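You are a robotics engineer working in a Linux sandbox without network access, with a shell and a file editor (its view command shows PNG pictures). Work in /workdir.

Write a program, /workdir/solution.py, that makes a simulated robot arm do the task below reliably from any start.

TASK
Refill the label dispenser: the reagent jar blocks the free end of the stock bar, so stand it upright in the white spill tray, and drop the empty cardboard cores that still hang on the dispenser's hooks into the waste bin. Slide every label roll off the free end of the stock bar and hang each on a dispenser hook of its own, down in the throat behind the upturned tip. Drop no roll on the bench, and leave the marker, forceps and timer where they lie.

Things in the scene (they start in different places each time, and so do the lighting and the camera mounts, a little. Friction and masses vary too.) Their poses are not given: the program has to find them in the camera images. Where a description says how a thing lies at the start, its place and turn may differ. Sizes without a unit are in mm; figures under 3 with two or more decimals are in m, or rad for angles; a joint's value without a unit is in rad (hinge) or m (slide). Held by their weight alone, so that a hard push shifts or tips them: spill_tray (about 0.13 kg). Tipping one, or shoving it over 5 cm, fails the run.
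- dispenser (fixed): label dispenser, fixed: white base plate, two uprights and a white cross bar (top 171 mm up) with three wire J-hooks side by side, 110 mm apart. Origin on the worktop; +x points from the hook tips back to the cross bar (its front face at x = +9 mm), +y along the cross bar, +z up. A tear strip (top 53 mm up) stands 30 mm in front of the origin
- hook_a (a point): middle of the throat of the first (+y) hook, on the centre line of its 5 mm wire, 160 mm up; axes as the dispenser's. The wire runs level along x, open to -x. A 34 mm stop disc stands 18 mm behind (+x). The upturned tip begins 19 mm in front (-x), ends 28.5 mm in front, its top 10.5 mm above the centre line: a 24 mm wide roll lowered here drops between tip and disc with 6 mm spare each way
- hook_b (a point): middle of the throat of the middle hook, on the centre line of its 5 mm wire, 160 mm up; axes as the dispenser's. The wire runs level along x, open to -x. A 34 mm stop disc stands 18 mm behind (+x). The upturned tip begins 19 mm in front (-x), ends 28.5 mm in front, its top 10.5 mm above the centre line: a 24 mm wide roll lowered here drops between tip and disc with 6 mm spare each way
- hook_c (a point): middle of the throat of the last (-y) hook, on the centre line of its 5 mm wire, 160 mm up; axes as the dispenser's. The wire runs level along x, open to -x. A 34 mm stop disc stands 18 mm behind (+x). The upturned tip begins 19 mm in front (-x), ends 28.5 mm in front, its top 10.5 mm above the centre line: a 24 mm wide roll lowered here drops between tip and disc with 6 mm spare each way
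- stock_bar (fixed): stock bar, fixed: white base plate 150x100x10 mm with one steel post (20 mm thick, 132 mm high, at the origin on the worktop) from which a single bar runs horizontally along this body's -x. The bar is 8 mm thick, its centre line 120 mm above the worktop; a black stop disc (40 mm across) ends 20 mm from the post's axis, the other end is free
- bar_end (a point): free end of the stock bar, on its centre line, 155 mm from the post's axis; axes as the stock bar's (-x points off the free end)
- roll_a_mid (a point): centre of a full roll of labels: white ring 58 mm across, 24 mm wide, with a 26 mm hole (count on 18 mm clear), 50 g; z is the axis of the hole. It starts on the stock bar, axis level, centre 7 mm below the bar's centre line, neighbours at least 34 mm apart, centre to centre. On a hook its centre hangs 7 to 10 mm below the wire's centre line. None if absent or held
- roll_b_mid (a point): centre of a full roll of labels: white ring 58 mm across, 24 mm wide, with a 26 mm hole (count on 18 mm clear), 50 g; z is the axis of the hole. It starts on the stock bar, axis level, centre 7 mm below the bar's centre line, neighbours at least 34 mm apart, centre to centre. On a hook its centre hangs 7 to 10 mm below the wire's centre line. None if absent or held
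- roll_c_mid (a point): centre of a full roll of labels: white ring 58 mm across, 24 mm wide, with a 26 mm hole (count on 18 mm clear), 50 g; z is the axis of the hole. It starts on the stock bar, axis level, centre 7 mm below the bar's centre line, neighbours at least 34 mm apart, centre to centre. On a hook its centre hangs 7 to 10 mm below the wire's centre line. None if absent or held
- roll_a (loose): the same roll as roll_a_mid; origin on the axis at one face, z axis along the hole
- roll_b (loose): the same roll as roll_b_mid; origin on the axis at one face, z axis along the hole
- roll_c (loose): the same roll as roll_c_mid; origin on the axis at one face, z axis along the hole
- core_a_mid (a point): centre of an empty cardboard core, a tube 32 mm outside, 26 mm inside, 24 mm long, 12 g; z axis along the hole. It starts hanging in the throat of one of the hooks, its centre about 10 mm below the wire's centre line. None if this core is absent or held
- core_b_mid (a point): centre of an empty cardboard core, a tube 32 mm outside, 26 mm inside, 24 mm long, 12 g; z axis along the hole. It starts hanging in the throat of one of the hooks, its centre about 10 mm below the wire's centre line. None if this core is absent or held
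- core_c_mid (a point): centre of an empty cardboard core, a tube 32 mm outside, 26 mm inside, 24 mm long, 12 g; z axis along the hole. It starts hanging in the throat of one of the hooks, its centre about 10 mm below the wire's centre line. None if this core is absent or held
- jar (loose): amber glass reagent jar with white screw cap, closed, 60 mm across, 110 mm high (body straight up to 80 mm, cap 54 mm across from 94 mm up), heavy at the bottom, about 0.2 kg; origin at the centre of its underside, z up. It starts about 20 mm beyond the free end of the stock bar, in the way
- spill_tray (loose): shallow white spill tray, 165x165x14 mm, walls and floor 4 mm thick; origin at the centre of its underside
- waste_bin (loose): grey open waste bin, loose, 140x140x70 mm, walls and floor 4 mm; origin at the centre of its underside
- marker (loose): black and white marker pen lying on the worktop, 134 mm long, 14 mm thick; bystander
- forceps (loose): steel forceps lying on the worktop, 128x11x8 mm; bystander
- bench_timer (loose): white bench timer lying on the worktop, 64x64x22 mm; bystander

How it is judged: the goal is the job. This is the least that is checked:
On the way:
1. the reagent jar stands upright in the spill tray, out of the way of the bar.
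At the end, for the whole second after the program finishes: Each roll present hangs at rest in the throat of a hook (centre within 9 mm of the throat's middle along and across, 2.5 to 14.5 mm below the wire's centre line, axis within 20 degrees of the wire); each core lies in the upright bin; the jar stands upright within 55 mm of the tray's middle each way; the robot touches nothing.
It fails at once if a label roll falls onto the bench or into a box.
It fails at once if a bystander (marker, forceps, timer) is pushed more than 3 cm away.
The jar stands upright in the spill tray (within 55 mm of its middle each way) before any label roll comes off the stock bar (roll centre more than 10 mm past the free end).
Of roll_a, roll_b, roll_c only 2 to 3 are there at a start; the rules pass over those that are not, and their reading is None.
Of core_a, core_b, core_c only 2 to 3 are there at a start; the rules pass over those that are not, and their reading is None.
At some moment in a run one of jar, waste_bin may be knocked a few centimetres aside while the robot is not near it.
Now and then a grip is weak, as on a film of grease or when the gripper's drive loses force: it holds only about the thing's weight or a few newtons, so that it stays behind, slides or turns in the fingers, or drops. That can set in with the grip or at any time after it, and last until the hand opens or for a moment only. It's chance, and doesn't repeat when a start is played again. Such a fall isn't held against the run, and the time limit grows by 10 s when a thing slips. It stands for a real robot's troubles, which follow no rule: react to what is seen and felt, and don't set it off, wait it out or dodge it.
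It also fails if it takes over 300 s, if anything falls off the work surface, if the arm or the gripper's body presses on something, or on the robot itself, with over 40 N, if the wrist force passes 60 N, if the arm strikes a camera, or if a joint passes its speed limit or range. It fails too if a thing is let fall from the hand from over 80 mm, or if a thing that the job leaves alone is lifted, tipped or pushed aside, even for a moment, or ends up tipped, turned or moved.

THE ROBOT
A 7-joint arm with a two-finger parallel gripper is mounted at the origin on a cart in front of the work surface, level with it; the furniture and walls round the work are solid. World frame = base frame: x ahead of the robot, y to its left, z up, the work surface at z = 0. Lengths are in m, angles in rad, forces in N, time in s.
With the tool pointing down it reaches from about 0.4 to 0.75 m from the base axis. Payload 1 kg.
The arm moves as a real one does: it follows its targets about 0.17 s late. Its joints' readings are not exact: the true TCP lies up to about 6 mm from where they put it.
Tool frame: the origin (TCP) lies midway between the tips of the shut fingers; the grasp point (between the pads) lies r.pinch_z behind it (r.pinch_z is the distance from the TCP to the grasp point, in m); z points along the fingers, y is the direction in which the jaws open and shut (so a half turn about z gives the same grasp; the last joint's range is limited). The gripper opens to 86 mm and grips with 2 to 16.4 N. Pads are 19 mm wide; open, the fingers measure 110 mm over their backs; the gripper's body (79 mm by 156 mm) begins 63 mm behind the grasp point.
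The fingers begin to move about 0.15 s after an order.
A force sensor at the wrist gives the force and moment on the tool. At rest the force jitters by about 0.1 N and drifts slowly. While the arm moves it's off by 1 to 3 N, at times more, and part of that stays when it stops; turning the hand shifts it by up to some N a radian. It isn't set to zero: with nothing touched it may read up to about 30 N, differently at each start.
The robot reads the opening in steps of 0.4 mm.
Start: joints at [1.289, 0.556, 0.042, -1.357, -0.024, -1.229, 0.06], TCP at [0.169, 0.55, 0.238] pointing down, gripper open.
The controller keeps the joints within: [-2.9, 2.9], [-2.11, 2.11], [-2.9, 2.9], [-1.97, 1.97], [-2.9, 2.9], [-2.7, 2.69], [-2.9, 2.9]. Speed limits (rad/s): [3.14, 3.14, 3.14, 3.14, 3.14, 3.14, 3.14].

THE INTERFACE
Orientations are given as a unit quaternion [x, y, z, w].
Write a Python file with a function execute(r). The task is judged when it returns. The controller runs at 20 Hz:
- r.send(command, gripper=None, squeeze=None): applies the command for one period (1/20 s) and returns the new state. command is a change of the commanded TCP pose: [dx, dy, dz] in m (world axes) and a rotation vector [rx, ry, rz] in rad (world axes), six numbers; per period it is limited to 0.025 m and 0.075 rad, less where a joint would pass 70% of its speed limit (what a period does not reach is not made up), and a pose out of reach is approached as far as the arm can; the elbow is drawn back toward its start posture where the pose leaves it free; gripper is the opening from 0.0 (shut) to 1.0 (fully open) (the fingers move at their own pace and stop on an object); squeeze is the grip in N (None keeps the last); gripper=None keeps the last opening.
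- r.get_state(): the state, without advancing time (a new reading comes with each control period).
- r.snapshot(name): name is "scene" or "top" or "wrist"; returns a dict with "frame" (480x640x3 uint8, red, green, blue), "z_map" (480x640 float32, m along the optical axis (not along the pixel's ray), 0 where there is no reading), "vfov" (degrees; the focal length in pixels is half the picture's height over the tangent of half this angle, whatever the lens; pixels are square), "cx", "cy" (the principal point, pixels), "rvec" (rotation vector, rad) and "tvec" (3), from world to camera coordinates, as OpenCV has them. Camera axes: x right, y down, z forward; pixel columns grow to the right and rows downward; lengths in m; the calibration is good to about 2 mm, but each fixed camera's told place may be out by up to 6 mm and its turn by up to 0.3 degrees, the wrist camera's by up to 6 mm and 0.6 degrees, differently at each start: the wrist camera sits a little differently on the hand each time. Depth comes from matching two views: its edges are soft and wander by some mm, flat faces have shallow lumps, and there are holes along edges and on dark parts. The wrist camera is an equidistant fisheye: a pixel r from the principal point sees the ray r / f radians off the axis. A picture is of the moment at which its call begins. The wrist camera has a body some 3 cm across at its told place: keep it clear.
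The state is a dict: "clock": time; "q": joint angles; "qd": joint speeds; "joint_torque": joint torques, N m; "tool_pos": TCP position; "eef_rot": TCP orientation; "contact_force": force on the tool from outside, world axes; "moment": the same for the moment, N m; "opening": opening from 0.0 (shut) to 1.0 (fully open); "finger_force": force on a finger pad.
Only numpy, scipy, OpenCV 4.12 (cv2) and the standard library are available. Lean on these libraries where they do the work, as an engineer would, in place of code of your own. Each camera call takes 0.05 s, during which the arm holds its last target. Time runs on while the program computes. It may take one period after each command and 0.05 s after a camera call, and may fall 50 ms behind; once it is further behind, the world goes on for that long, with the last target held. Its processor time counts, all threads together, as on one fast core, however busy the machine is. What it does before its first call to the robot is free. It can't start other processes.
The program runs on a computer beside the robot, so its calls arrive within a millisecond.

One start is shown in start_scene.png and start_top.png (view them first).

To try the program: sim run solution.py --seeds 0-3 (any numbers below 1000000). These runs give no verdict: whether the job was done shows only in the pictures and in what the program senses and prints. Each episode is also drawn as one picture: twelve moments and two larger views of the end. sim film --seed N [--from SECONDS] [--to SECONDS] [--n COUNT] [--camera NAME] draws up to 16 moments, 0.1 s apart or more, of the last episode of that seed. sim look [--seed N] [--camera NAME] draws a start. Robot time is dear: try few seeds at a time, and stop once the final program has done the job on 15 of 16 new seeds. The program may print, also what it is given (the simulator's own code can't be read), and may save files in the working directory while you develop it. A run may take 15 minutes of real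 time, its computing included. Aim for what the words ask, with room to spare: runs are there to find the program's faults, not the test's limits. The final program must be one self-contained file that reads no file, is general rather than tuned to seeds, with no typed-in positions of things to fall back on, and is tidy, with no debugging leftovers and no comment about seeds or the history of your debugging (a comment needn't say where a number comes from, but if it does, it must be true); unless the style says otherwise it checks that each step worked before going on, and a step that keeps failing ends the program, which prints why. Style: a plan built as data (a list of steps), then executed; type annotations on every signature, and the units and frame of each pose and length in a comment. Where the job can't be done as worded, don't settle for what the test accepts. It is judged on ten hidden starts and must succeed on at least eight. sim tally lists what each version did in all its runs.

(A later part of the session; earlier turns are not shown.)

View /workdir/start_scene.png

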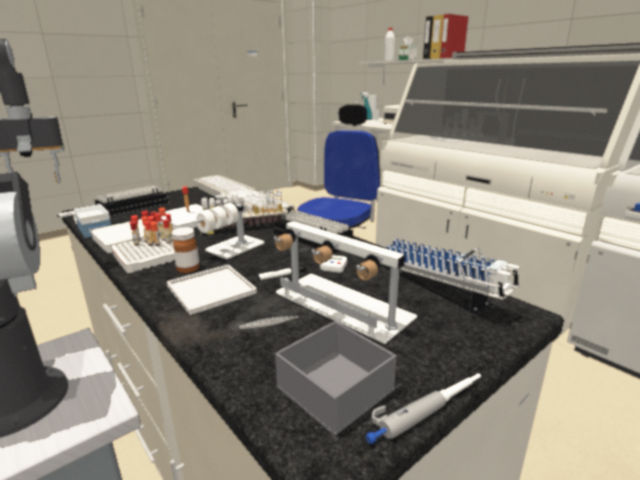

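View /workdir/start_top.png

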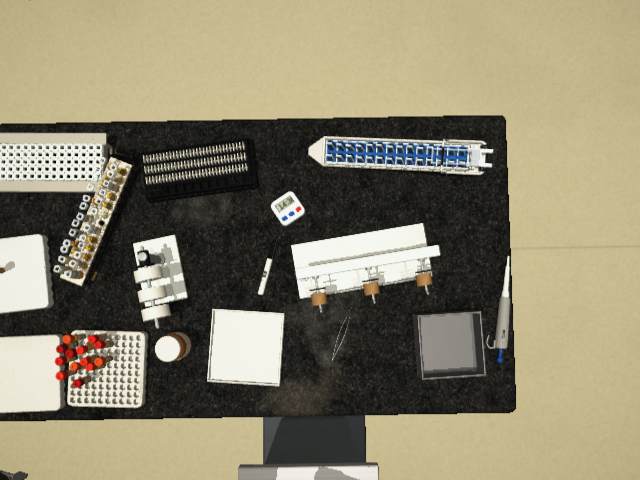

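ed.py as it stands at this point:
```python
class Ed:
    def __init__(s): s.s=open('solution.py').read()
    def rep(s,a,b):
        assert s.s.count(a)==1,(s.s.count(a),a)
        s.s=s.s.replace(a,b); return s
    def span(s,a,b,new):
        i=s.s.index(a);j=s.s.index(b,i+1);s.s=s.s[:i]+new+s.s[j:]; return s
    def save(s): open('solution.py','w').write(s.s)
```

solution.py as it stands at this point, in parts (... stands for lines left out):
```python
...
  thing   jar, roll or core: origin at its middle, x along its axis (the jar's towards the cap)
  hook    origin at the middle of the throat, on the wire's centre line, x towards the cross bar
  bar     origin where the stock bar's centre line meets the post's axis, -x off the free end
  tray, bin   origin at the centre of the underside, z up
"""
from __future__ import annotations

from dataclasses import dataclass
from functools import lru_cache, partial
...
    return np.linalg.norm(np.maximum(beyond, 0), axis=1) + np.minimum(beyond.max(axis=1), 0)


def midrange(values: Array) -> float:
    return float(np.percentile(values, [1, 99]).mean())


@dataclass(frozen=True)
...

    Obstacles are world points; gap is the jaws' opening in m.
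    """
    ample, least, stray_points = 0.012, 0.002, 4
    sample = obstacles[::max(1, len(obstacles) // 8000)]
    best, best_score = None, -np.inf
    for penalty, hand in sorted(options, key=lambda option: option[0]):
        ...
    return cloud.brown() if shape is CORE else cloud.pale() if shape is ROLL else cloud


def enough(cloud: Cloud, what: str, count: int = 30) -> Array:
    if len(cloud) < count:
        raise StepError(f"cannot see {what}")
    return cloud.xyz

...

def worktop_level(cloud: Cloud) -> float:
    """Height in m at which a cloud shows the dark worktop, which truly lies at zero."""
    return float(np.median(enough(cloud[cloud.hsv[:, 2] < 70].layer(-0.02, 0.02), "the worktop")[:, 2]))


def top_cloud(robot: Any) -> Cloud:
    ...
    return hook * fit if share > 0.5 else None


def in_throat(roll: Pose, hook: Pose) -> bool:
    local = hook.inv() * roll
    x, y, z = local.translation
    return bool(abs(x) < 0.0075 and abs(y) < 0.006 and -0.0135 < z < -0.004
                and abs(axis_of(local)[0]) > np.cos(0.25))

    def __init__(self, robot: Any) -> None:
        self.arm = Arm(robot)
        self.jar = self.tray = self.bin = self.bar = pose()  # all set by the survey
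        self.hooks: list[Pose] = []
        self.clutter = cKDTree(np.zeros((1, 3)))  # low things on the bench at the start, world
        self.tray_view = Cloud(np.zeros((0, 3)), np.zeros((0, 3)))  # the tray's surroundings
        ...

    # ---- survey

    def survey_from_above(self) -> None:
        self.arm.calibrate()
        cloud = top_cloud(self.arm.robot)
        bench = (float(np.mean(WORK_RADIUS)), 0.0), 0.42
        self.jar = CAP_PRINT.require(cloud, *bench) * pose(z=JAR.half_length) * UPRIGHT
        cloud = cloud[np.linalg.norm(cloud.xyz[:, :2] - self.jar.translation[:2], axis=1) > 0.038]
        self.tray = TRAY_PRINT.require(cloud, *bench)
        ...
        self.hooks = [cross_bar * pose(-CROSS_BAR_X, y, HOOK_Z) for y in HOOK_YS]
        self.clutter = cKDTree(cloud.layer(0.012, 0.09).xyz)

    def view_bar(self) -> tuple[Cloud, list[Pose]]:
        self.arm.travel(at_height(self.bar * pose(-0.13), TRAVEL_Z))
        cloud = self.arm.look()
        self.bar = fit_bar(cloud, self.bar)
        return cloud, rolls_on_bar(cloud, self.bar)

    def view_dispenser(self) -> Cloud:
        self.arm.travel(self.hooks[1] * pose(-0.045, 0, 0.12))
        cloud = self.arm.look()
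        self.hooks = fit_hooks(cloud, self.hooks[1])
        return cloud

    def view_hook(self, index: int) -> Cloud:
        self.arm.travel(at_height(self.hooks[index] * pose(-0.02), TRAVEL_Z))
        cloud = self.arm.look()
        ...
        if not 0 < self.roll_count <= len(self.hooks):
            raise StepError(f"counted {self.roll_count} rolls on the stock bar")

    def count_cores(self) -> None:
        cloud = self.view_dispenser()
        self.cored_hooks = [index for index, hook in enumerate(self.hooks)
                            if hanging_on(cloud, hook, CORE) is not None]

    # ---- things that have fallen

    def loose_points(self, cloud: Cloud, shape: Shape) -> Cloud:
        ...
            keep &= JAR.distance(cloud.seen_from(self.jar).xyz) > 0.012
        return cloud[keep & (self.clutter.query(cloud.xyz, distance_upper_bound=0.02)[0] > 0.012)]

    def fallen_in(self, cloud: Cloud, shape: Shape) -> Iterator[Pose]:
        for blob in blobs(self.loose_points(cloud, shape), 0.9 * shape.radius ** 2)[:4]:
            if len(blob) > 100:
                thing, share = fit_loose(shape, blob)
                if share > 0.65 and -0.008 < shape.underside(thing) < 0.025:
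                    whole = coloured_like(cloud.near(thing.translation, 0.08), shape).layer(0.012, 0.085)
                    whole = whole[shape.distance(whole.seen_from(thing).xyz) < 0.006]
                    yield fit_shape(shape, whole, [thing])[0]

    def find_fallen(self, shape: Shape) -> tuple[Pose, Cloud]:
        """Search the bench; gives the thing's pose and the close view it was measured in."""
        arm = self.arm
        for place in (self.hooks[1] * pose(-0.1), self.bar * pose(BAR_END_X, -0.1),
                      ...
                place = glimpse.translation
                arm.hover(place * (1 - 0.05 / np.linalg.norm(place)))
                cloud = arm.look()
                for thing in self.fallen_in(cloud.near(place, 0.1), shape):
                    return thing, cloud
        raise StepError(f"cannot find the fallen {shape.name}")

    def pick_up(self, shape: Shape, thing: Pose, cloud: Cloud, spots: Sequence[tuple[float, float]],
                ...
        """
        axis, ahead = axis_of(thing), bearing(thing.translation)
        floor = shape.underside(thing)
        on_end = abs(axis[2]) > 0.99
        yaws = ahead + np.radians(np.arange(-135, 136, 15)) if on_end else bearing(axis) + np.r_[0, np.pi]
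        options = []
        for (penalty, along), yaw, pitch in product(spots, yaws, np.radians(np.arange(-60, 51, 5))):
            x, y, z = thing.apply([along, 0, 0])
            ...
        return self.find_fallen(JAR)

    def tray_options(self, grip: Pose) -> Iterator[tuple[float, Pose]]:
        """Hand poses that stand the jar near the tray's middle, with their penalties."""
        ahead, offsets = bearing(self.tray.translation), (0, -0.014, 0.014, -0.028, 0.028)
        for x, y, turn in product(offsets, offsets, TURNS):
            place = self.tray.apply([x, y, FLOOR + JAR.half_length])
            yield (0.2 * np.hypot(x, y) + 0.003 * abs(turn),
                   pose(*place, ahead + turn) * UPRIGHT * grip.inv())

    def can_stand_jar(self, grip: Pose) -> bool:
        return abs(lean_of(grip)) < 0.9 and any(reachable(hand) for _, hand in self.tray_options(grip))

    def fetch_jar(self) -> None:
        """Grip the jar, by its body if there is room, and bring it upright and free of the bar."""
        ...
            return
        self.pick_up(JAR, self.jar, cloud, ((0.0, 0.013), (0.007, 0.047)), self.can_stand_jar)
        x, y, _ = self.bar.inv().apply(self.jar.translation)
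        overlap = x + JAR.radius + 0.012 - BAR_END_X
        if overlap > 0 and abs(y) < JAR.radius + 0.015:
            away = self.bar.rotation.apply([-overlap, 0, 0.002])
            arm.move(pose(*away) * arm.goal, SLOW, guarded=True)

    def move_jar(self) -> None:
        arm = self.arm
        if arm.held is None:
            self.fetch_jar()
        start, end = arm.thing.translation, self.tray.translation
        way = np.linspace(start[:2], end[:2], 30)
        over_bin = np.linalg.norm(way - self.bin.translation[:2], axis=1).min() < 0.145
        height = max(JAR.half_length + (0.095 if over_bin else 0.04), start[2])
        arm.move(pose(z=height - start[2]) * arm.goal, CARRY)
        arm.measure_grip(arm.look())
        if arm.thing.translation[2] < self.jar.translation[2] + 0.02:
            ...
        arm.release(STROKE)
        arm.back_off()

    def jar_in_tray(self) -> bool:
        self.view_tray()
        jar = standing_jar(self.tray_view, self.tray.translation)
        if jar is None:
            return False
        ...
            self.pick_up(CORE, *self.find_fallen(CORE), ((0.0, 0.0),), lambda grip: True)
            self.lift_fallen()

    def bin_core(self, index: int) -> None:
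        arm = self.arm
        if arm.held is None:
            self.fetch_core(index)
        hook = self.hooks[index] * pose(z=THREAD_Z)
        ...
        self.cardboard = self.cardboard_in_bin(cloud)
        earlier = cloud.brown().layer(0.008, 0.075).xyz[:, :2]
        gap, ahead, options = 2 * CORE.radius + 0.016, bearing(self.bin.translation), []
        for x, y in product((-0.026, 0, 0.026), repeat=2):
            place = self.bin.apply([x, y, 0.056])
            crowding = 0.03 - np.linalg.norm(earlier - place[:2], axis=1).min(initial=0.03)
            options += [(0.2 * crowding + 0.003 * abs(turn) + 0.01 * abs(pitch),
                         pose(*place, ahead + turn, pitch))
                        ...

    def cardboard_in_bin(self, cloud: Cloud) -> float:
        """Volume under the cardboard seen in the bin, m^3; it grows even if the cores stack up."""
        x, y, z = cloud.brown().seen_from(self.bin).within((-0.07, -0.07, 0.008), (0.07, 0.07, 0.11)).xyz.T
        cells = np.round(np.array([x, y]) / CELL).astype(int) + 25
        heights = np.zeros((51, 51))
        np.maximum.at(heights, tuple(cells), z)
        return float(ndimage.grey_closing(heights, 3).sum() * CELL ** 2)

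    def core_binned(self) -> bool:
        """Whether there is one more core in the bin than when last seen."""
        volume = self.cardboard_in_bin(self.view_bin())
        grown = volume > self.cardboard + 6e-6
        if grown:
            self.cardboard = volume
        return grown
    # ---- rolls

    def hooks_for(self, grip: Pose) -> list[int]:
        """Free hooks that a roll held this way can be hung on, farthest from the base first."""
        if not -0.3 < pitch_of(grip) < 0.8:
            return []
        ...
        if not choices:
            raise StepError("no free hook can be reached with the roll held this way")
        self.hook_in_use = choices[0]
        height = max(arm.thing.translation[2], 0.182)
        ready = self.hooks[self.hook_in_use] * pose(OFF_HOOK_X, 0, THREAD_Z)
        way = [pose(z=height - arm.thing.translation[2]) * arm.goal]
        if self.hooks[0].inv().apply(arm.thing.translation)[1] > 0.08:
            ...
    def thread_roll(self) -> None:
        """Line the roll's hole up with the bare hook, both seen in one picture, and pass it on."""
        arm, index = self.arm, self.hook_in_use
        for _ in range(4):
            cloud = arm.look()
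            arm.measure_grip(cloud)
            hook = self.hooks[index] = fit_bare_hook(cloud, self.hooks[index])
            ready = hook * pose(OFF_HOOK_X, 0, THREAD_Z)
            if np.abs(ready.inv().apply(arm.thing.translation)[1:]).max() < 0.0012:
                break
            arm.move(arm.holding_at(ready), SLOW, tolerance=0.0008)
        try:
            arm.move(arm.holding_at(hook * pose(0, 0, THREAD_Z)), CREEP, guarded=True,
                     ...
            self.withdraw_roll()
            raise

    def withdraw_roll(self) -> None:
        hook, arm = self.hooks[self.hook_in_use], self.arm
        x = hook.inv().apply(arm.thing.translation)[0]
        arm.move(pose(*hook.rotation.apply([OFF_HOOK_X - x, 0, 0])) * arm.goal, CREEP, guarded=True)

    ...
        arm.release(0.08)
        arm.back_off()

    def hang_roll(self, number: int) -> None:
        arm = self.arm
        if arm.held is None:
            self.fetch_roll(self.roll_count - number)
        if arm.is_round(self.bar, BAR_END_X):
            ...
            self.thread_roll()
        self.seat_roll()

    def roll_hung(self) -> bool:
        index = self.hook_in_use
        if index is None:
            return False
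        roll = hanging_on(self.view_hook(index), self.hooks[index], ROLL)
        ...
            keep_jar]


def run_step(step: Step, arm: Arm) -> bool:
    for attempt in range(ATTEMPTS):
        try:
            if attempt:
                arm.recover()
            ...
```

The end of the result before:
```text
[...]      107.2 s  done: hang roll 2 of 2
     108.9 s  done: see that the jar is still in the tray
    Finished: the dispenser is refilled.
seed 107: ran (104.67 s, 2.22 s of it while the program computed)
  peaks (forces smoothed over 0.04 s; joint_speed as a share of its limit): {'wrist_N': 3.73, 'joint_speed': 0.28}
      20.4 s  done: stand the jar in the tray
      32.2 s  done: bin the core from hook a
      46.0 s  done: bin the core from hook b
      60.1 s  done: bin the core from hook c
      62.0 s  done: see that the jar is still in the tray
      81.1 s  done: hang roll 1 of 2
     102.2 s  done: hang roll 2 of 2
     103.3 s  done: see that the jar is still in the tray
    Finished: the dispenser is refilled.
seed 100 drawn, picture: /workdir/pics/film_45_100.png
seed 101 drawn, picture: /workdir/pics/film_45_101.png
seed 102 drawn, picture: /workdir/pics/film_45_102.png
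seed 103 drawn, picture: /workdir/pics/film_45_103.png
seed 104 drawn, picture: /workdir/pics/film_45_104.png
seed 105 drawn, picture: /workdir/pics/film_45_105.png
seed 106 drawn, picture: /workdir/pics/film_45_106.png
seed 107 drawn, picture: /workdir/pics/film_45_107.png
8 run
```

```bash
cd /workdir; cat > ends.py <<'E'
import sys,cv2,numpy as np
ims=[]
for f in sys.argv[1:]:
    im=cv2.imread(f);a=im[450:675,900:1200][60:225,40:290];b=im[675:,600:][160:380,130:510]
    t=np.hstack([cv2.resize(a,(500,330),interpolation=cv2.INTER_CUBIC),cv2.resize(b,(500,330),interpolation=cv2.INTER_CUBIC)]);cv2.putText(t,f[-7:-4],(5,25),0,.9,(0,255,255),2);ims.append(t)
if len(ims)%2: ims.append(ims[0]*0)
cv2.imwrite('m.png',np.vstack([np.hstack(ims[i:i+2]) for i in range(0,len(ims),2)]))
E
python3 ends.py pics/film_45_10?.png; sim film --seed 102 --from 92 --to 114 --n 12; sim film --seed 106 --from 44 --to 64 --n 8 --camera top; ls -t pics | head -2
```

View /workdir/m.png

```text
picture: /workdir/pics/part_2_102.png
picture: /workdir/pics/part_3_106.png
part_3_106.png
part_2_102.png
```

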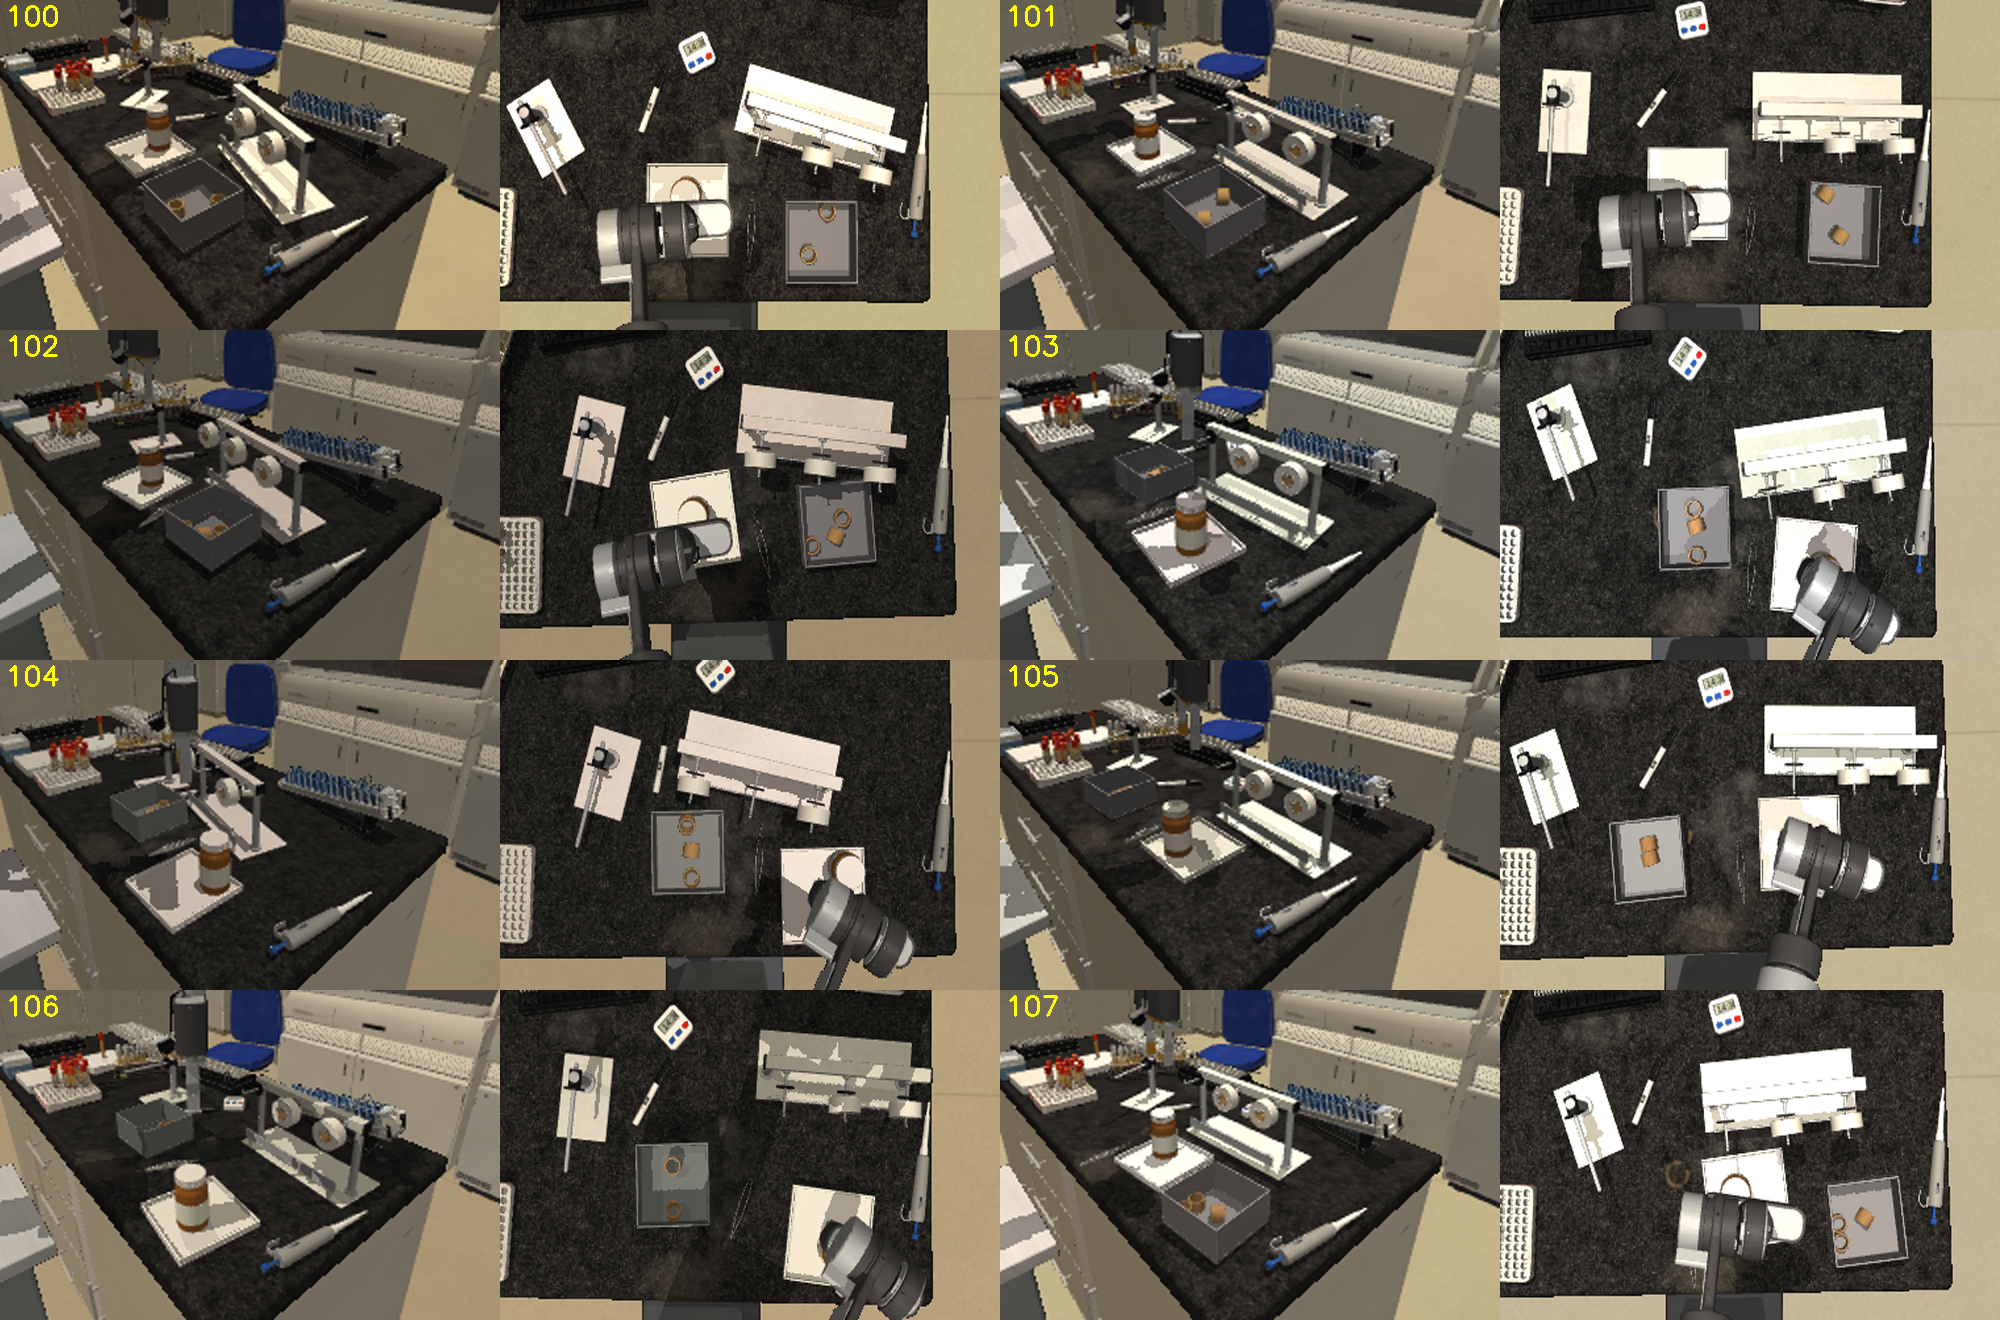

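View /workdir/pics/part_2_102.png

View /workdir/pics/part_3_106.png

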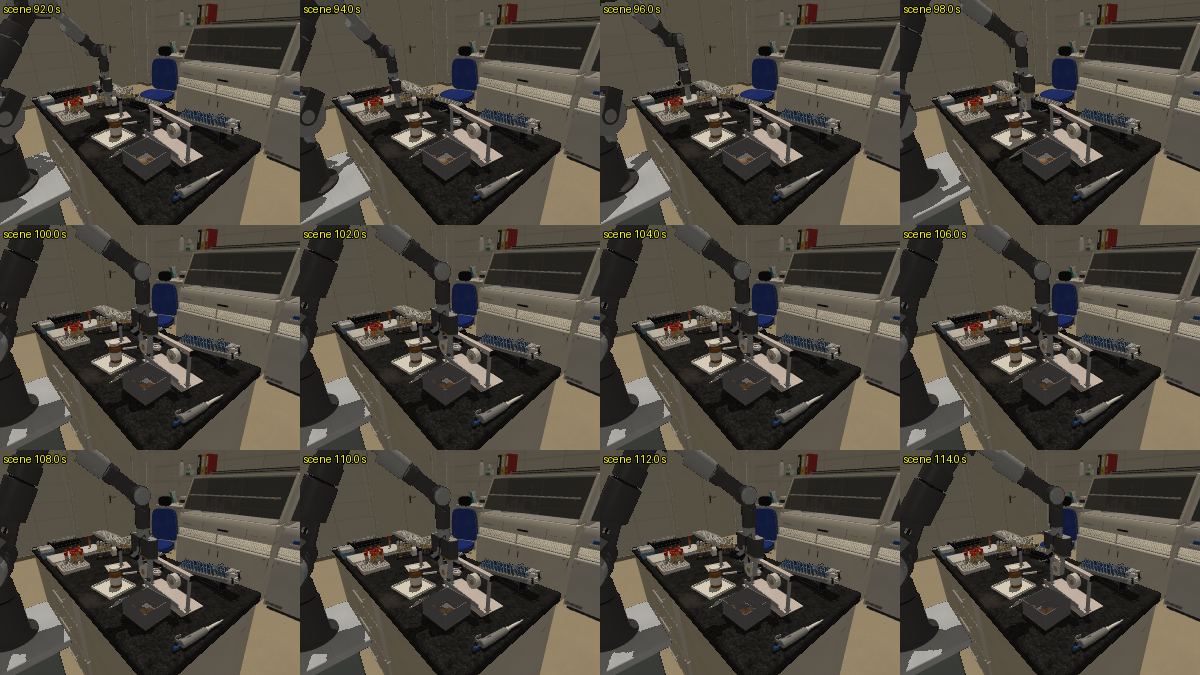

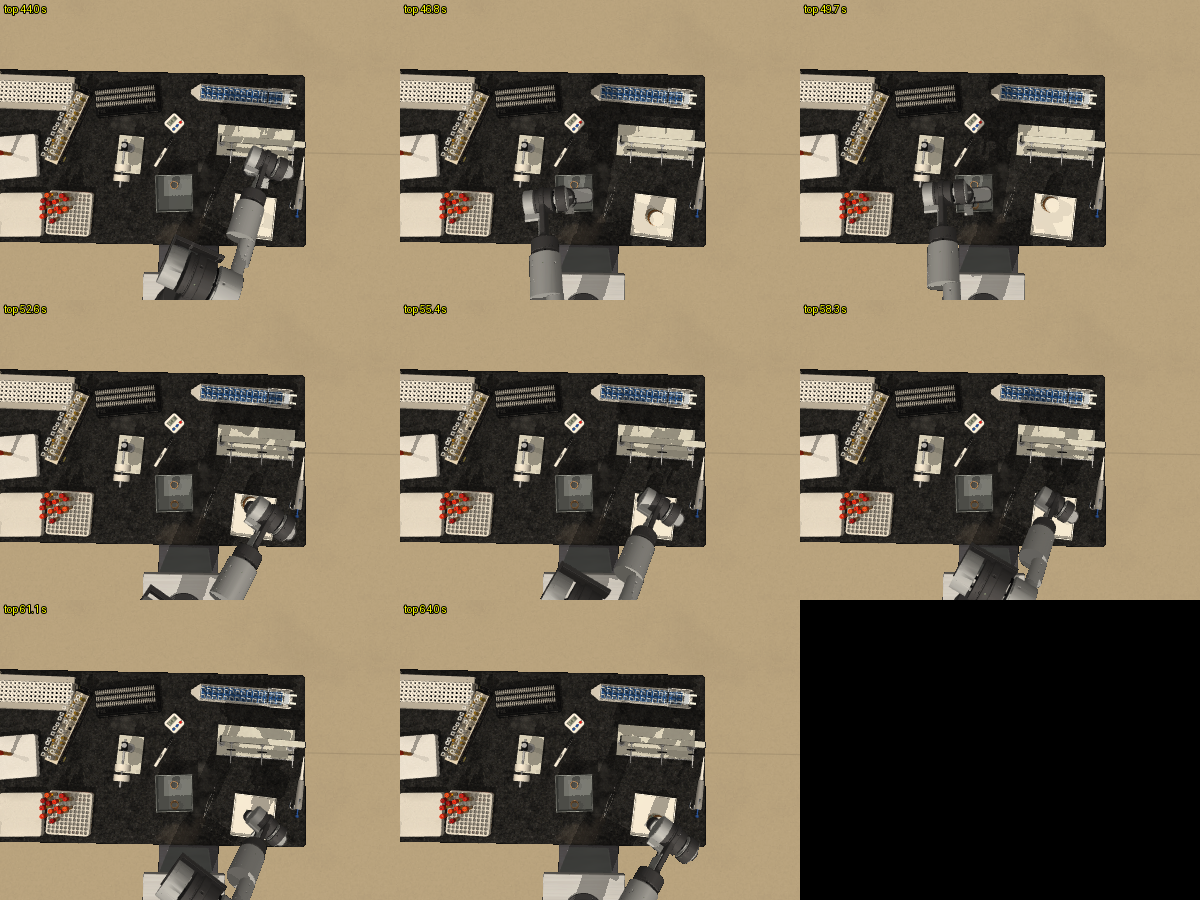

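```bash
cd /workdir; python3 - <<'E'
from ed import Ed
e=Ed()
e.rep('''        for _ in range(4):
            cloud = arm.look()''','''        for _ in range(3):
            cloud = arm.look()''')
e.rep(".max() < 0.0012:",".max() < 0.0015:")
e.rep("SLOW, tolerance=0.0008)","SLOW, tolerance=0.0012)")
e.rep('''            self.fetch_jar()
        start, end''','''            self.fetch_jar()
        else:
            arm.measure_grip(arm.look())
        start, end''')
e.rep('''        height = max(JAR.half_length + (0.095 if over_bin else 0.04), start[2])
''','''        # m, world: the jar's middle is carried low, unless it has to cross the bin
        height = max(JAR.half_length + (0.10 if over_bin else 0.04), start[2])
''')
e.rep('''    def move_jar(self) -> None:
''','''    def move_jar(self) -> None:
        """Carry the jar to the tray and set it down on the tray's floor."""
''')
e.rep('''    def jar_in_tray(self) -> bool:
''','''    def jar_in_tray(self) -> bool:
        """Whether the jar stands upright inside the tray's walls."""
''')
e.rep('''    def can_stand_jar(self, grip: Pose) -> bool:
''','''    def can_stand_jar(self, grip: Pose) -> bool:
        """Whether the jar, at this pose in the hand frame, can be stood in the tray."""
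''')
e.rep('''        """Hand poses that stand the jar near the tray's middle, with their penalties."""
        ahead, offsets = bearing(self.tray.translation), (0, -0.014, 0.014, -0.028, 0.028)
''','''        """(penalty, hand pose) that stand the jar near the tray's middle; grip in the hand frame."""
        ahead = bearing(self.tray.translation)
        offsets = (0, -0.014, 0.014, -0.028, 0.028)  # m, tray frame
''')
e.rep("        overlap = x + JAR.radius + 0.012 - BAR_END_X\n","        overlap = x + JAR.radius + 0.012 - BAR_END_X  # m, bar frame: a knock can put it underneath\n")
e.rep('''    def bin_core(self, index: int) -> None:
''','''    def bin_core(self, index: int) -> None:
        """Take a hook's core to the bin and let go low down, away from the cores already there."""
''')
e.rep('''        for x, y in product((-0.026, 0, 0.026), repeat=2):
            place = self.bin.apply([x, y, 0.056])
''','''        for x, y in product((-0.026, 0, 0.026), repeat=2):  # m, bin frame
            place = self.bin.apply([x, y, 0.056])  # m, world: just high enough to clear a core
''')
e.rep('''        x, y, z = cloud.brown().seen_from(self.bin).within((-0.07, -0.07, 0.008), (0.07, 0.07, 0.11)).xyz.T
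        cells = np.round(np.array([x, y]) / CELL).astype(int) + 25
        heights = np.zeros((51, 51))
        np.maximum.at(heights, tuple(cells), z)
''','''        low, high = np.array([-0.07, -0.07, 0.008]), np.array([0.07, 0.07, 0.11])  # m, bin frame
        points = cloud.brown().seen_from(self.bin).within(low, high).xyz
        heights = np.zeros(((high - low)[:2] / CELL).astype(int) + 1)
        np.maximum.at(heights, tuple(((points - low)[:, :2] / CELL).astype(int).T), points[:, 2])
''')
e.rep("self.cardboard + 6e-6\n","self.cardboard + 6e-6  # m^3, about a quarter of what one core adds\n")
e.rep('''        """Free hooks that a roll held this way can be hung on, farthest from the base first."""''','''        """Free hooks within reach for a roll at this pose in the hand frame, farthest first."""''')
e.rep("        height = max(arm.thing.translation[2], 0.182)\n","        height = max(arm.thing.translation[2], 0.182)  # m, world: clears the jar and the other rolls\n")
e.rep('''    def withdraw_roll(self) -> None:
''','''    def withdraw_roll(self) -> None:
        """Take the held roll straight back from the hook."""
''')
e.rep('''    def hang_roll(self, number: int) -> None:
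''','''    def hang_roll(self, number: int) -> None:
        """Get the next roll onto a hook, going on from wherever an earlier attempt left it."""
''')
e.rep('''    def roll_hung(self) -> bool:
''','''    def roll_hung(self) -> bool:
        """Whether a roll hangs in the throat of the hook last used."""
''')
e.rep('''                for thing in self.fallen_in(cloud.near(place, 0.1), shape):
                    return thing, cloud
''','''                thing = next(self.fallen_in(cloud.near(place, 0.1), shape), None)
                if thing is not None:
                    return thing, cloud
''')
e.span("    def fallen_in(","    def find_fallen(",'''    def fallen_in(self, cloud: Cloud, shape: Shape) -> Iterator[Pose]:
        """Poses of the new things in a view that have this shape and rest on or near the worktop."""
        for blob in blobs(self.loose_points(cloud, shape), 0.9 * shape.radius ** 2)[:4]:
            if len(blob) > 100:
                thing, share = fit_loose(shape, blob)
                if share > 0.65 and -0.008 < shape.underside(thing) < 0.025:
                    whole = coloured_like(cloud.layer(0.012, 0.085), shape)
                    whole = whole[shape.distance(whole.seen_from(thing).xyz) < 0.006]
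                    yield fit_shape(shape, whole, [thing])[0]

''')
e.rep('''        on_end = abs(axis[2]) > 0.99
        yaws = ahead + np.radians(np.arange(-135, 136, 15)) if on_end else bearing(axis) + np.r_[0, np.pi]
''','''        if abs(axis[2]) > 0.99:
            yaws = ahead + np.radians(np.arange(-135, 136, 15))
        else:
            yaws = bearing(axis) + np.array([0, np.pi])
''')
e.rep('''    return float(np.median(enough(cloud[cloud.hsv[:, 2] < 70].layer(-0.02, 0.02), "the worktop")[:, 2]))
''','''    dark = cloud[cloud.hsv[:, 2] < 70].layer(-0.02, 0.02)
    return float(np.median(enough(dark, "the worktop")[:, 2]))
''')
e.rep('''    def survey_from_above(self) -> None:
''','''    def survey_from_above(self) -> None:
        """Calibrate the wrist camera, and find everything roughly with the top camera."""
''')
e.rep("0.0), 0.42\n","0.0), 0.42  # m, world: middle and span of the search\n")
e.rep('''    def view_bar(self) -> tuple[Cloud, list[Pose]]:
''','''    def view_bar(self) -> tuple[Cloud, list[Pose]]:
        """Measure the stock bar; gives the view and the poses of the rolls on it."""
''')
e.span("    def view_dispenser(","    def view_hook(","")
e.rep('''    def count_cores(self) -> None:
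        cloud = self.view_dispenser()
''','''    def count_cores(self) -> None:
        """Measure the whole dispenser and see which hooks carry a core."""
        self.arm.travel(self.hooks[1] * pose(-0.045, 0, 0.12))
        cloud = self.arm.look()
        self.hooks = fit_hooks(cloud, self.hooks[1])
''')
e.rep('''def in_throat(roll: Pose, hook: Pose) -> bool:
''','''def in_throat(roll: Pose, hook: Pose) -> bool:
    """Whether a roll hangs squarely between a hook's tip and disc; limits in m, hook frame."""
''')
e.rep('''def run_step(step: Step, arm: Arm) -> bool:
''','''def run_step(step: Step, arm: Arm) -> bool:
    """Do a step and check it, with a few attempts; says whether it worked."""
''')
e.rep('''def midrange(values: Array) -> float:
''','''def midrange(values: Array) -> float:
    """Middle of the values' extent, ignoring strays."""
''')
e.rep('''def enough(cloud: Cloud, what: str, count: int = 30) -> Array:
''','''def enough(cloud: Cloud, what: str, count: int = 30) -> Array:
    """The cloud's points, provided there are enough to measure by."""
''')
e.rep("  tray, bin   origin at the centre of the underside, z up\n","  tray, bin   origin at the centre of the underside, z up\nIn a product a * pose(...), the offsets are in a's frame; in pose(...) * a, in the world frame.\nThe limits given to a cloud's methods are in that cloud's frame.\n")
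e.rep('''    ample, least, stray_points = 0.012, 0.002, 4
''','''    ample, least = 0.012, 0.002  # m of room
    stray_points = 4
''')
e.rep("self.jar = self.tray = self.bin = self.bar = pose()  # all set by the survey\n        self.hooks: list[Pose] = []","self.jar = self.tray = self.bin = self.bar = pose()  # world; all set by the survey\n        self.hooks: list[Pose] = []               # world; a, b, c")
e.save()
E
wc -l solution.py; sed -n '1,/^class Job/p' solution.py | sed -n '15,80p;/^class Arm/,$p'; python3 - <<'E'
import ast
t=ast.parse(open('/workdir/solution.py').read())
for n in ast.walk(t):
    if isinstance(n,ast.FunctionDef) and (n.returns is None or any(a.annotation is None and a.arg!='self' for a in n.args.args)): print('unannotated',n.name)
import re,collections
src=open('/workdir/solution.py').read();c=collections.Counter(re.findall(r'\w+',src))
print([k for k,v in c.items() if v==1 and (k.isupper() or f'def {k}(' in src)])
E
```

```bash
cd /workdir; cat > inj2.py <<'E'
import sys; sys.path.insert(0,'/workdir')
import solution as S, dbg, numpy as np
def execute(r):
    dbg.patch(r); j=S.Job(r); a=j.arm
    for st in S.survey_plan(j): S.run_step(st,a)
    # lay the jar down on open bench, cap towards the robot, then let the program recover it
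    j.fetch_jar(); a.move(S.pose(z=.15)*a.goal); a.hover((.52,.0))
    a.move(S.pose(.56,.11,.23,0,0)); a.move(S.pose(.56,.11,.06,0,-1.0)*S.pose(),.1) if False else None
    a.move(S.pose(.58,.10,.075,0,-.7),.12); a.release(.086); [a.tick(a.goal) for _ in range(10)]; a.back_off()
    S.run_step(S.work_plan(j)[0],a)
E
sim run inj2.py --seeds 3,11 | grep -v "card"
```

```text
1237 solution.py
In a product a * pose(...), the offsets are in a's frame; in pose(...) * a, in the world frame.
The limits given to a cloud's methods are in that cloud's frame.
"""
from __future__ import annotations

from dataclasses import dataclass
from functools import lru_cache, partial
from itertools import product
from typing import Any, Callable, Iterable, Iterator, Sequence

import cv2
import numpy as np
from scipy import ndimage
from scipy.optimize import least_squares
from scipy.spatial import cKDTree
from scipy.spatial.transform import RigidTransform as Pose
from scipy.spatial.transform import Rotation

Array = np.ndarray
Vector = Sequence[float] | Array
Template = Callable[[Array, Array], Array]  # (x, y) in m, in a thing's frame -> weight

# Arm and gripper
PERIOD = 0.05                    # s, one control period
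LAG = 5                          # periods until the arm or the jaws have surely responded
SHOULDER = (0.0, 0.0, 0.282)     # m, world
WRIST = (0.0, 0.0, 0.298)        # m, hand frame
ARM_SPAN = (0.465, 0.785)        # m, usable distance from shoulder to wrist
MAX_TWIST = 2.4                  # rad, hand's yaw away from the arm's own direction
STROKE = 0.086                   # m, jaws fully open
SQUEEZE = 16.0                   # N
LIGHT_SQUEEZE = 6.0              # N, lets a thing be turned between the pads
PAD_SIDE, PAD_TOP = 0.0093, 0.0155  # m, hand frame: x of a finger's side, z of a pad's upper end
FINGER_TIP = 0.0115              # m below the grasp point
TURNS = np.radians([0, -25, 25, -50, 50, -75, 75])  # rad, yaws tried when setting a thing down
FAST, CARRY, SLOW, CREEP = 0.35, 0.25, 0.08, 0.035  # m/s, peak speeds
TURN_RATE = 0.9                  # rad/s, peak
BUMP = 8.0                       # N, change of wrist force that stops a guarded move
TRAVEL_Z = 0.23                  # m, world: hand height at which the fingers clear everything
WORK_RADIUS = (0.44, 0.70)       # m from the base axis: where the hand can hover pointing down

# Dispenser, m
HOOK_Z = 0.160                   # world
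HOOK_YS = (0.110, 0.0, -0.110)   # along the cross bar from the middle hook
CROSS_BAR_X, CROSS_BAR_Z = 0.057, 0.011  # hook frame: middle of the cross bar's top face
THREAD_Z = 0.004                 # hook frame: a hole centred here clears both wire and tip
TIP_X = -0.0285                  # hook frame: end of the upturned tip
OFF_HOOK_X = -0.060              # hook frame: a ring centred here is clear of the tip
HANG_Z = -0.008                  # hook frame: centre of a hanging roll

# Stock bar, m
BAR_Z = 0.120                    # world
BAR_END_X = -0.155               # bar frame
BAR_HANG_Z = -0.007              # bar frame: centre of a hanging roll

FLOOR = 0.004                    # m, thickness of the floors of tray and bin
CELL = 0.003                     # m, cell of the plan-view grids
ATTEMPTS = 4


class StepError(Exception):
    """Something went wrong that another attempt may put right."""


class Blocked(StepError):
    """A guarded move met resistance."""
class Arm:
    """Straight-line motion of the hand, the gripper, and the camera on the hand."""

    def __init__(self, robot: Any) -> None:
        self.robot = robot
        self.state = robot.get_state()
        self.hand_in_tool = Pose.from_components([0, 0, -robot.pinch_z],
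                                                 Rotation.from_euler("x", np.pi))
        self.goal = self.hand           # where the commands sent so far lead
        self.gap_order = STROKE         # m
        self.squeeze = SQUEEZE          # N
        self.held: Shape | None = None
        self.grip = pose()              # the held thing, hand frame
        self.grip_gap: float | None = None  # m, opening to be expected while holding
        self.camera_error = np.zeros(3)  # m, hand frame

    @property
    def hand(self) -> Pose:
        return Pose.from_components(self.state["tool_pos"],
                                    Rotation.from_quat(self.state["eef_rot"])) * self.hand_in_tool

    @property
    def gap(self) -> float:
        """The jaws' opening, m."""
        return self.state["opening"] * STROKE

    @property
    def thing(self) -> Pose:
        """The held thing's world pose."""
        return self.hand * self.grip

    def tick(self, goal: Pose) -> None:
        """One control period towards a nearby goal; raises if the jaws give way on what they hold."""
        old, new = (hand * self.hand_in_tool.inv() for hand in (self.goal, goal))
        change = np.concatenate([new.translation - old.translation,
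                                 (new.rotation * old.rotation.inv()).as_rotvec()])
        self.state = self.robot.send(change, gripper=self.gap_order / STROKE, squeeze=self.squeeze)
        self.goal = goal
        if self.grip_gap is not None and self.gap < self.grip_gap - 0.003:
            self.grip_gap = None
            raise StepError(f"the {self.held.name} slipped in the fingers")

    def path_to(self, goal: Pose, speed: float) -> list[Pose]:
        start = self.goal
        shift = goal.translation - start.translation
        turn = (goal.rotation * start.rotation.inv()).as_rotvec()
        duration = np.pi / 2 * max(np.linalg.norm(shift) / speed, np.linalg.norm(turn) / TURN_RATE,
                                   0.55 * np.sqrt(np.linalg.norm(shift)))
        phases = np.linspace(0, np.pi, 3 + int(duration / PERIOD))[1:]
        shares = (1 - np.cos(phases))[:, None] / 2
        return list(Pose.from_components(start.translation + shares * shift,
                                         Rotation.from_rotvec(shares * turn) * start.rotation))

    def move(self, goal: Pose, speed: float = FAST, guarded: bool = False,
             tolerance: float = 0.003) -> None:
        """Go to goal and come to rest within tolerance m of it; a guarded move stops at a bump."""
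        force = self.state["contact_force"]

        def step(target: Pose) -> None:
            self.tick(target)
            if guarded and np.linalg.norm(self.state["contact_force"] - force) > BUMP:
                for back in np.linspace(0, 1, 3)[1:]:
                    here = self.hand.translation
                    self.tick(pose(*back * (here - self.goal.translation)) * self.goal)
                raise Blocked("the hand met resistance")

        for _ in range(5):
            for target in self.path_to(goal, speed):
                step(target)
            for count in range(30):
                before = self.state["tool_pos"]
                step(goal)
                if count >= LAG and np.linalg.norm(self.state["tool_pos"] - before) < 0.12 * tolerance:
                    break
            miss = goal.inv() * self.hand
            if np.linalg.norm(miss.translation) < tolerance and miss.rotation.magnitude() < 0.01:
                return
            self.goal = self.hand
        if np.linalg.norm(miss.translation) > 0.004:
            raise StepError("the arm cannot reach its target")

    def sweep(self, *waypoints: Pose, speed: float = FAST) -> None:
        """Pass by the waypoints without waiting for the arm to catch up."""
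        for waypoint in waypoints:
            for target in self.path_to(waypoint, speed):
                self.tick(target)

    def travel(self, goal: Pose) -> None:
        """Go up, then across, to a goal above everything."""
        if self.goal.translation[2] < TRAVEL_Z - 0.015:
            self.sweep(at_height(self.goal, TRAVEL_Z))
        self.move(goal)

    def hover(self, place: Vector, z: float = TRAVEL_Z) -> None:
        """Point straight down from world height z, as nearly over a world place as reach allows."""
        heading, radius = bearing(place), np.clip(np.hypot(place[0], place[1]), *WORK_RADIUS)
        self.travel(pose(yaw=heading) * pose(radius, 0, z))

    def set_gap(self, gap: float) -> None:
        """Drive the jaws towards gap m and wait until they stop."""
        self.gap_order = gap
        for count in range(40):
            before = self.gap
            self.tick(self.goal)
            if count > LAG and abs(self.gap - before) < 0.0002:
                break

    def release(self, gap: float) -> None:
        self.held = self.grip_gap = None
        self.set_gap(gap)

    def grasp(self, shape: Shape, thing: Pose, hand: Pose, gap: float, run_in: float) -> None:
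        """Come down the last run_in m of the hand's own axis, jaws gap m apart, and grip."""
        self.gap_order = gap
        self.move(hand * pose(z=run_in))
        self.move(hand, SLOW, guarded=True, tolerance=0.0015)
        self.set_gap(0.0)
        if not -0.009 < self.gap - 2 * shape.radius < 0.005:
            raise StepError(f"the jaws closed to {self.gap * 1000:.0f} mm, not on the {shape.name}")
        self.held, self.grip_gap = shape, self.gap
        self.grip = as_grip(shape, self.hand.inv() * thing)

    def set_down(self, thing: Pose) -> None:
        """Lower the held thing until it rests at a world pose, or is felt to rest just above it."""
        rest = self.holding_at(thing)
        if self.goal.translation[2] > rest.translation[2] + 0.02:
            self.move(pose(z=0.01) * rest, 2 * SLOW, guarded=True)
        try:
            self.move(rest, CREEP, guarded=True, tolerance=0.002)
        except Blocked:
            if self.hand.translation[2] > rest.translation[2] + 0.006:
                raise

    def back_off(self) -> None:
        """Draw the empty hand back along its own axis, towards travel height."""
        rise = TRAVEL_Z - self.goal.translation[2]
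        if rise > 0.015:
            self.sweep(self.goal * pose(z=min(rise, 0.1)), speed=CARRY)

    def recover(self) -> None:
        """After trouble: come to rest, find out if the hand still holds its thing, else get clear."""
        self.grip_gap, self.squeeze = None, SQUEEZE
        self.set_gap(self.gap_order)
        if self.held is not None and self.gap > 1.5 * self.held.radius:
            self.grip_gap = self.gap
        else:
            self.release(min(STROKE, max(self.gap + 0.02, self.gap_order)))
            self.back_off()

    def holding_at(self, thing: Pose) -> Pose:
        """The hand pose that puts the held thing at a world pose."""
        return thing * self.grip.inv()

    def calibrate(self) -> None:
        self.camera_error = camera_error(wrist_cloud(self.robot).seen_from(self.hand))

    def look(self) -> Cloud:
        """What the wrist camera sees, corrected for its mounting, without the hand itself."""
        cloud = wrist_cloud(self.robot)
        cloud = Cloud(cloud.xyz - self.hand.rotation.apply(self.camera_error), cloud.hsv)
        x, y, z = cloud.seen_from(self.hand).xyz.T
        beside_jaw = np.abs(y) - self.gap / 2
        fingers = (np.abs(x) < 0.016) & (beside_jaw > -0.002) & (beside_jaw < 0.02) & (z > -0.02)
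        body = (np.abs(x) < 0.06) & (np.abs(y) < 0.11) & (z > 0.048)
        return cloud[~(fingers | body)]

    def measure_grip(self, cloud: Cloud) -> bool:
        """Find the held thing in the fingers anew; says whether it has slid or turned."""
        shape, old = self.held, self.grip
        local = cloud.near(self.hand.translation, 0.1).seen_from(self.hand)
        local = local[shape.distance(old.inv().apply(local.xyz)) < 0.015]
        local = coloured_like(local, shape)
        fit, share = fit_shape(shape, local, [old])
        if share < 0.7:
            turns = [pose(*old.translation, pitch=pitch) * Pose.from_rotation(old.rotation)
                     for pitch in (-0.5, 0.5)]
            fit, share = fit_shape(shape, local, [fit] + turns)
        if share < 0.35:
            raise StepError(f"cannot make out the {shape.name} in the fingers")
        self.grip = as_grip(shape, fit)
        return bool(np.linalg.norm(fit.translation - old.translation) > 0.005
                    or axis_of(self.grip) @ axis_of(old) < np.cos(0.12))

    def is_round(self, rod: Pose, end_x: float) -> bool:
        """Whether the held ring is round a rod that runs along a frame's x axis from end_x m on."""
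        x, y, z = rod.inv().apply(self.thing.translation)
        return bool(end_x - self.held.half_length - 0.008 < x < 0.02 and np.hypot(y, z) < 0.025)

    def draw_off(self, rod: Pose, end_x: float, hang_z: float) -> None:
        """Centre the held ring on such a rod and draw it off the end.

        If it slips or the grip goes slack while it is well on the rod, it is hung back
        (at hang_z m in the rod's frame) to be gripped anew.
        """
        name, start = self.held.name, rod.inv().apply(self.thing.translation)[0]
        for x in [start] + ([end_x + 0.018] if start > end_x + 0.04 else []):
            self.move(self.holding_at(rod * pose(x)), SLOW, guarded=True, tolerance=0.0015)
            slipped = self.measure_grip(self.look()) or self.state["finger_force"] < SQUEEZE / 4
            x_now = rod.inv().apply(self.thing.translation)[0]
            if slipped and x_now > end_x + 0.012:
                self.set_down(rod * pose(x_now, 0, hang_z))
                self.release(self.gap + 0.022)
                raise StepError(f"the grip on the {name} was not firm")
        self.move(self.holding_at(rod * pose(end_x - 0.028)), SLOW, guarded=True)


# ------------------------------------------------------------------ the job

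class Job:
['__len__', '__getitem__', 'COLOR_RGB2HSV', 'MORPH_CLOSE', 'TM_CCORR', 'execute']
```

```text
seed 3: stopped at 23.93 s: the program stopped with an error, or used up its computing time (23.93 s, 0.63 s of it while the program computed)
  peaks (forces smoothed over 0.04 s; joint_speed as a share of its limit): {'wrist_N': 19.1, 'joint_speed': 0.67}
  printed:
    Traceback (most recent call last):
      File "/workdir/inj2.py", line 9, in execute
        a.move(S.pose(.58,.10,.075,0,-.7),.12); a.release(.086); [a.tick(a.goal) for _ in range(10)]; a.back_off()
        ~~~~~~^^^^^^^^^^^^^^^^^^^^^^^^^^^^^^^^
      File "/workdir/solution.py", line 623, in move
        raise StepError("the arm cannot reach its target")
    solution.StepError: the arm cannot reach its target
       0.0 s  done: survey the bench
       3.8 s  done: count the rolls
       6.5 s  done: count the cores
       8.6 s  done: measure the tray
          dump /workdir/data/e622_1.pkl
seed 11: stopped at 25.67 s: the program stopped with an error, or used up its computing time (25.67 s, 0.57 s of it while the program computed)
  peaks (forces smoothed over 0.04 s; joint_speed as a share of its limit): {'wrist_N': 5.06, 'joint_speed': 0.67}
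  printed:
    Traceback (most recent call last):
      File "/workdir/inj2.py", line 9, in execute
        a.move(S.pose(.58,.10,.075,0,-.7),.12); a.release(.086); [a.tick(a.goal) for _ in range(10)]; a.back_off()
        ~~~~~~^^^^^^^^^^^^^^^^^^^^^^^^^^^^^^^^
      File "/workdir/solution.py", line 623, in move
        raise StepError("the arm cannot reach its target")
    solution.StepError: the arm cannot reach its target
       0.0 s  done: survey the bench
       4.3 s  done: count the rolls
       6.5 s  done: count the cores
       7.9 s  done: measure the tray
          dump /workdir/data/e2259_1.pkl
seed 3 drawn, picture: /workdir/pics/film_47_3.png
seed 11 drawn, picture: /workdir/pics/film_47_11.png
2 run
```

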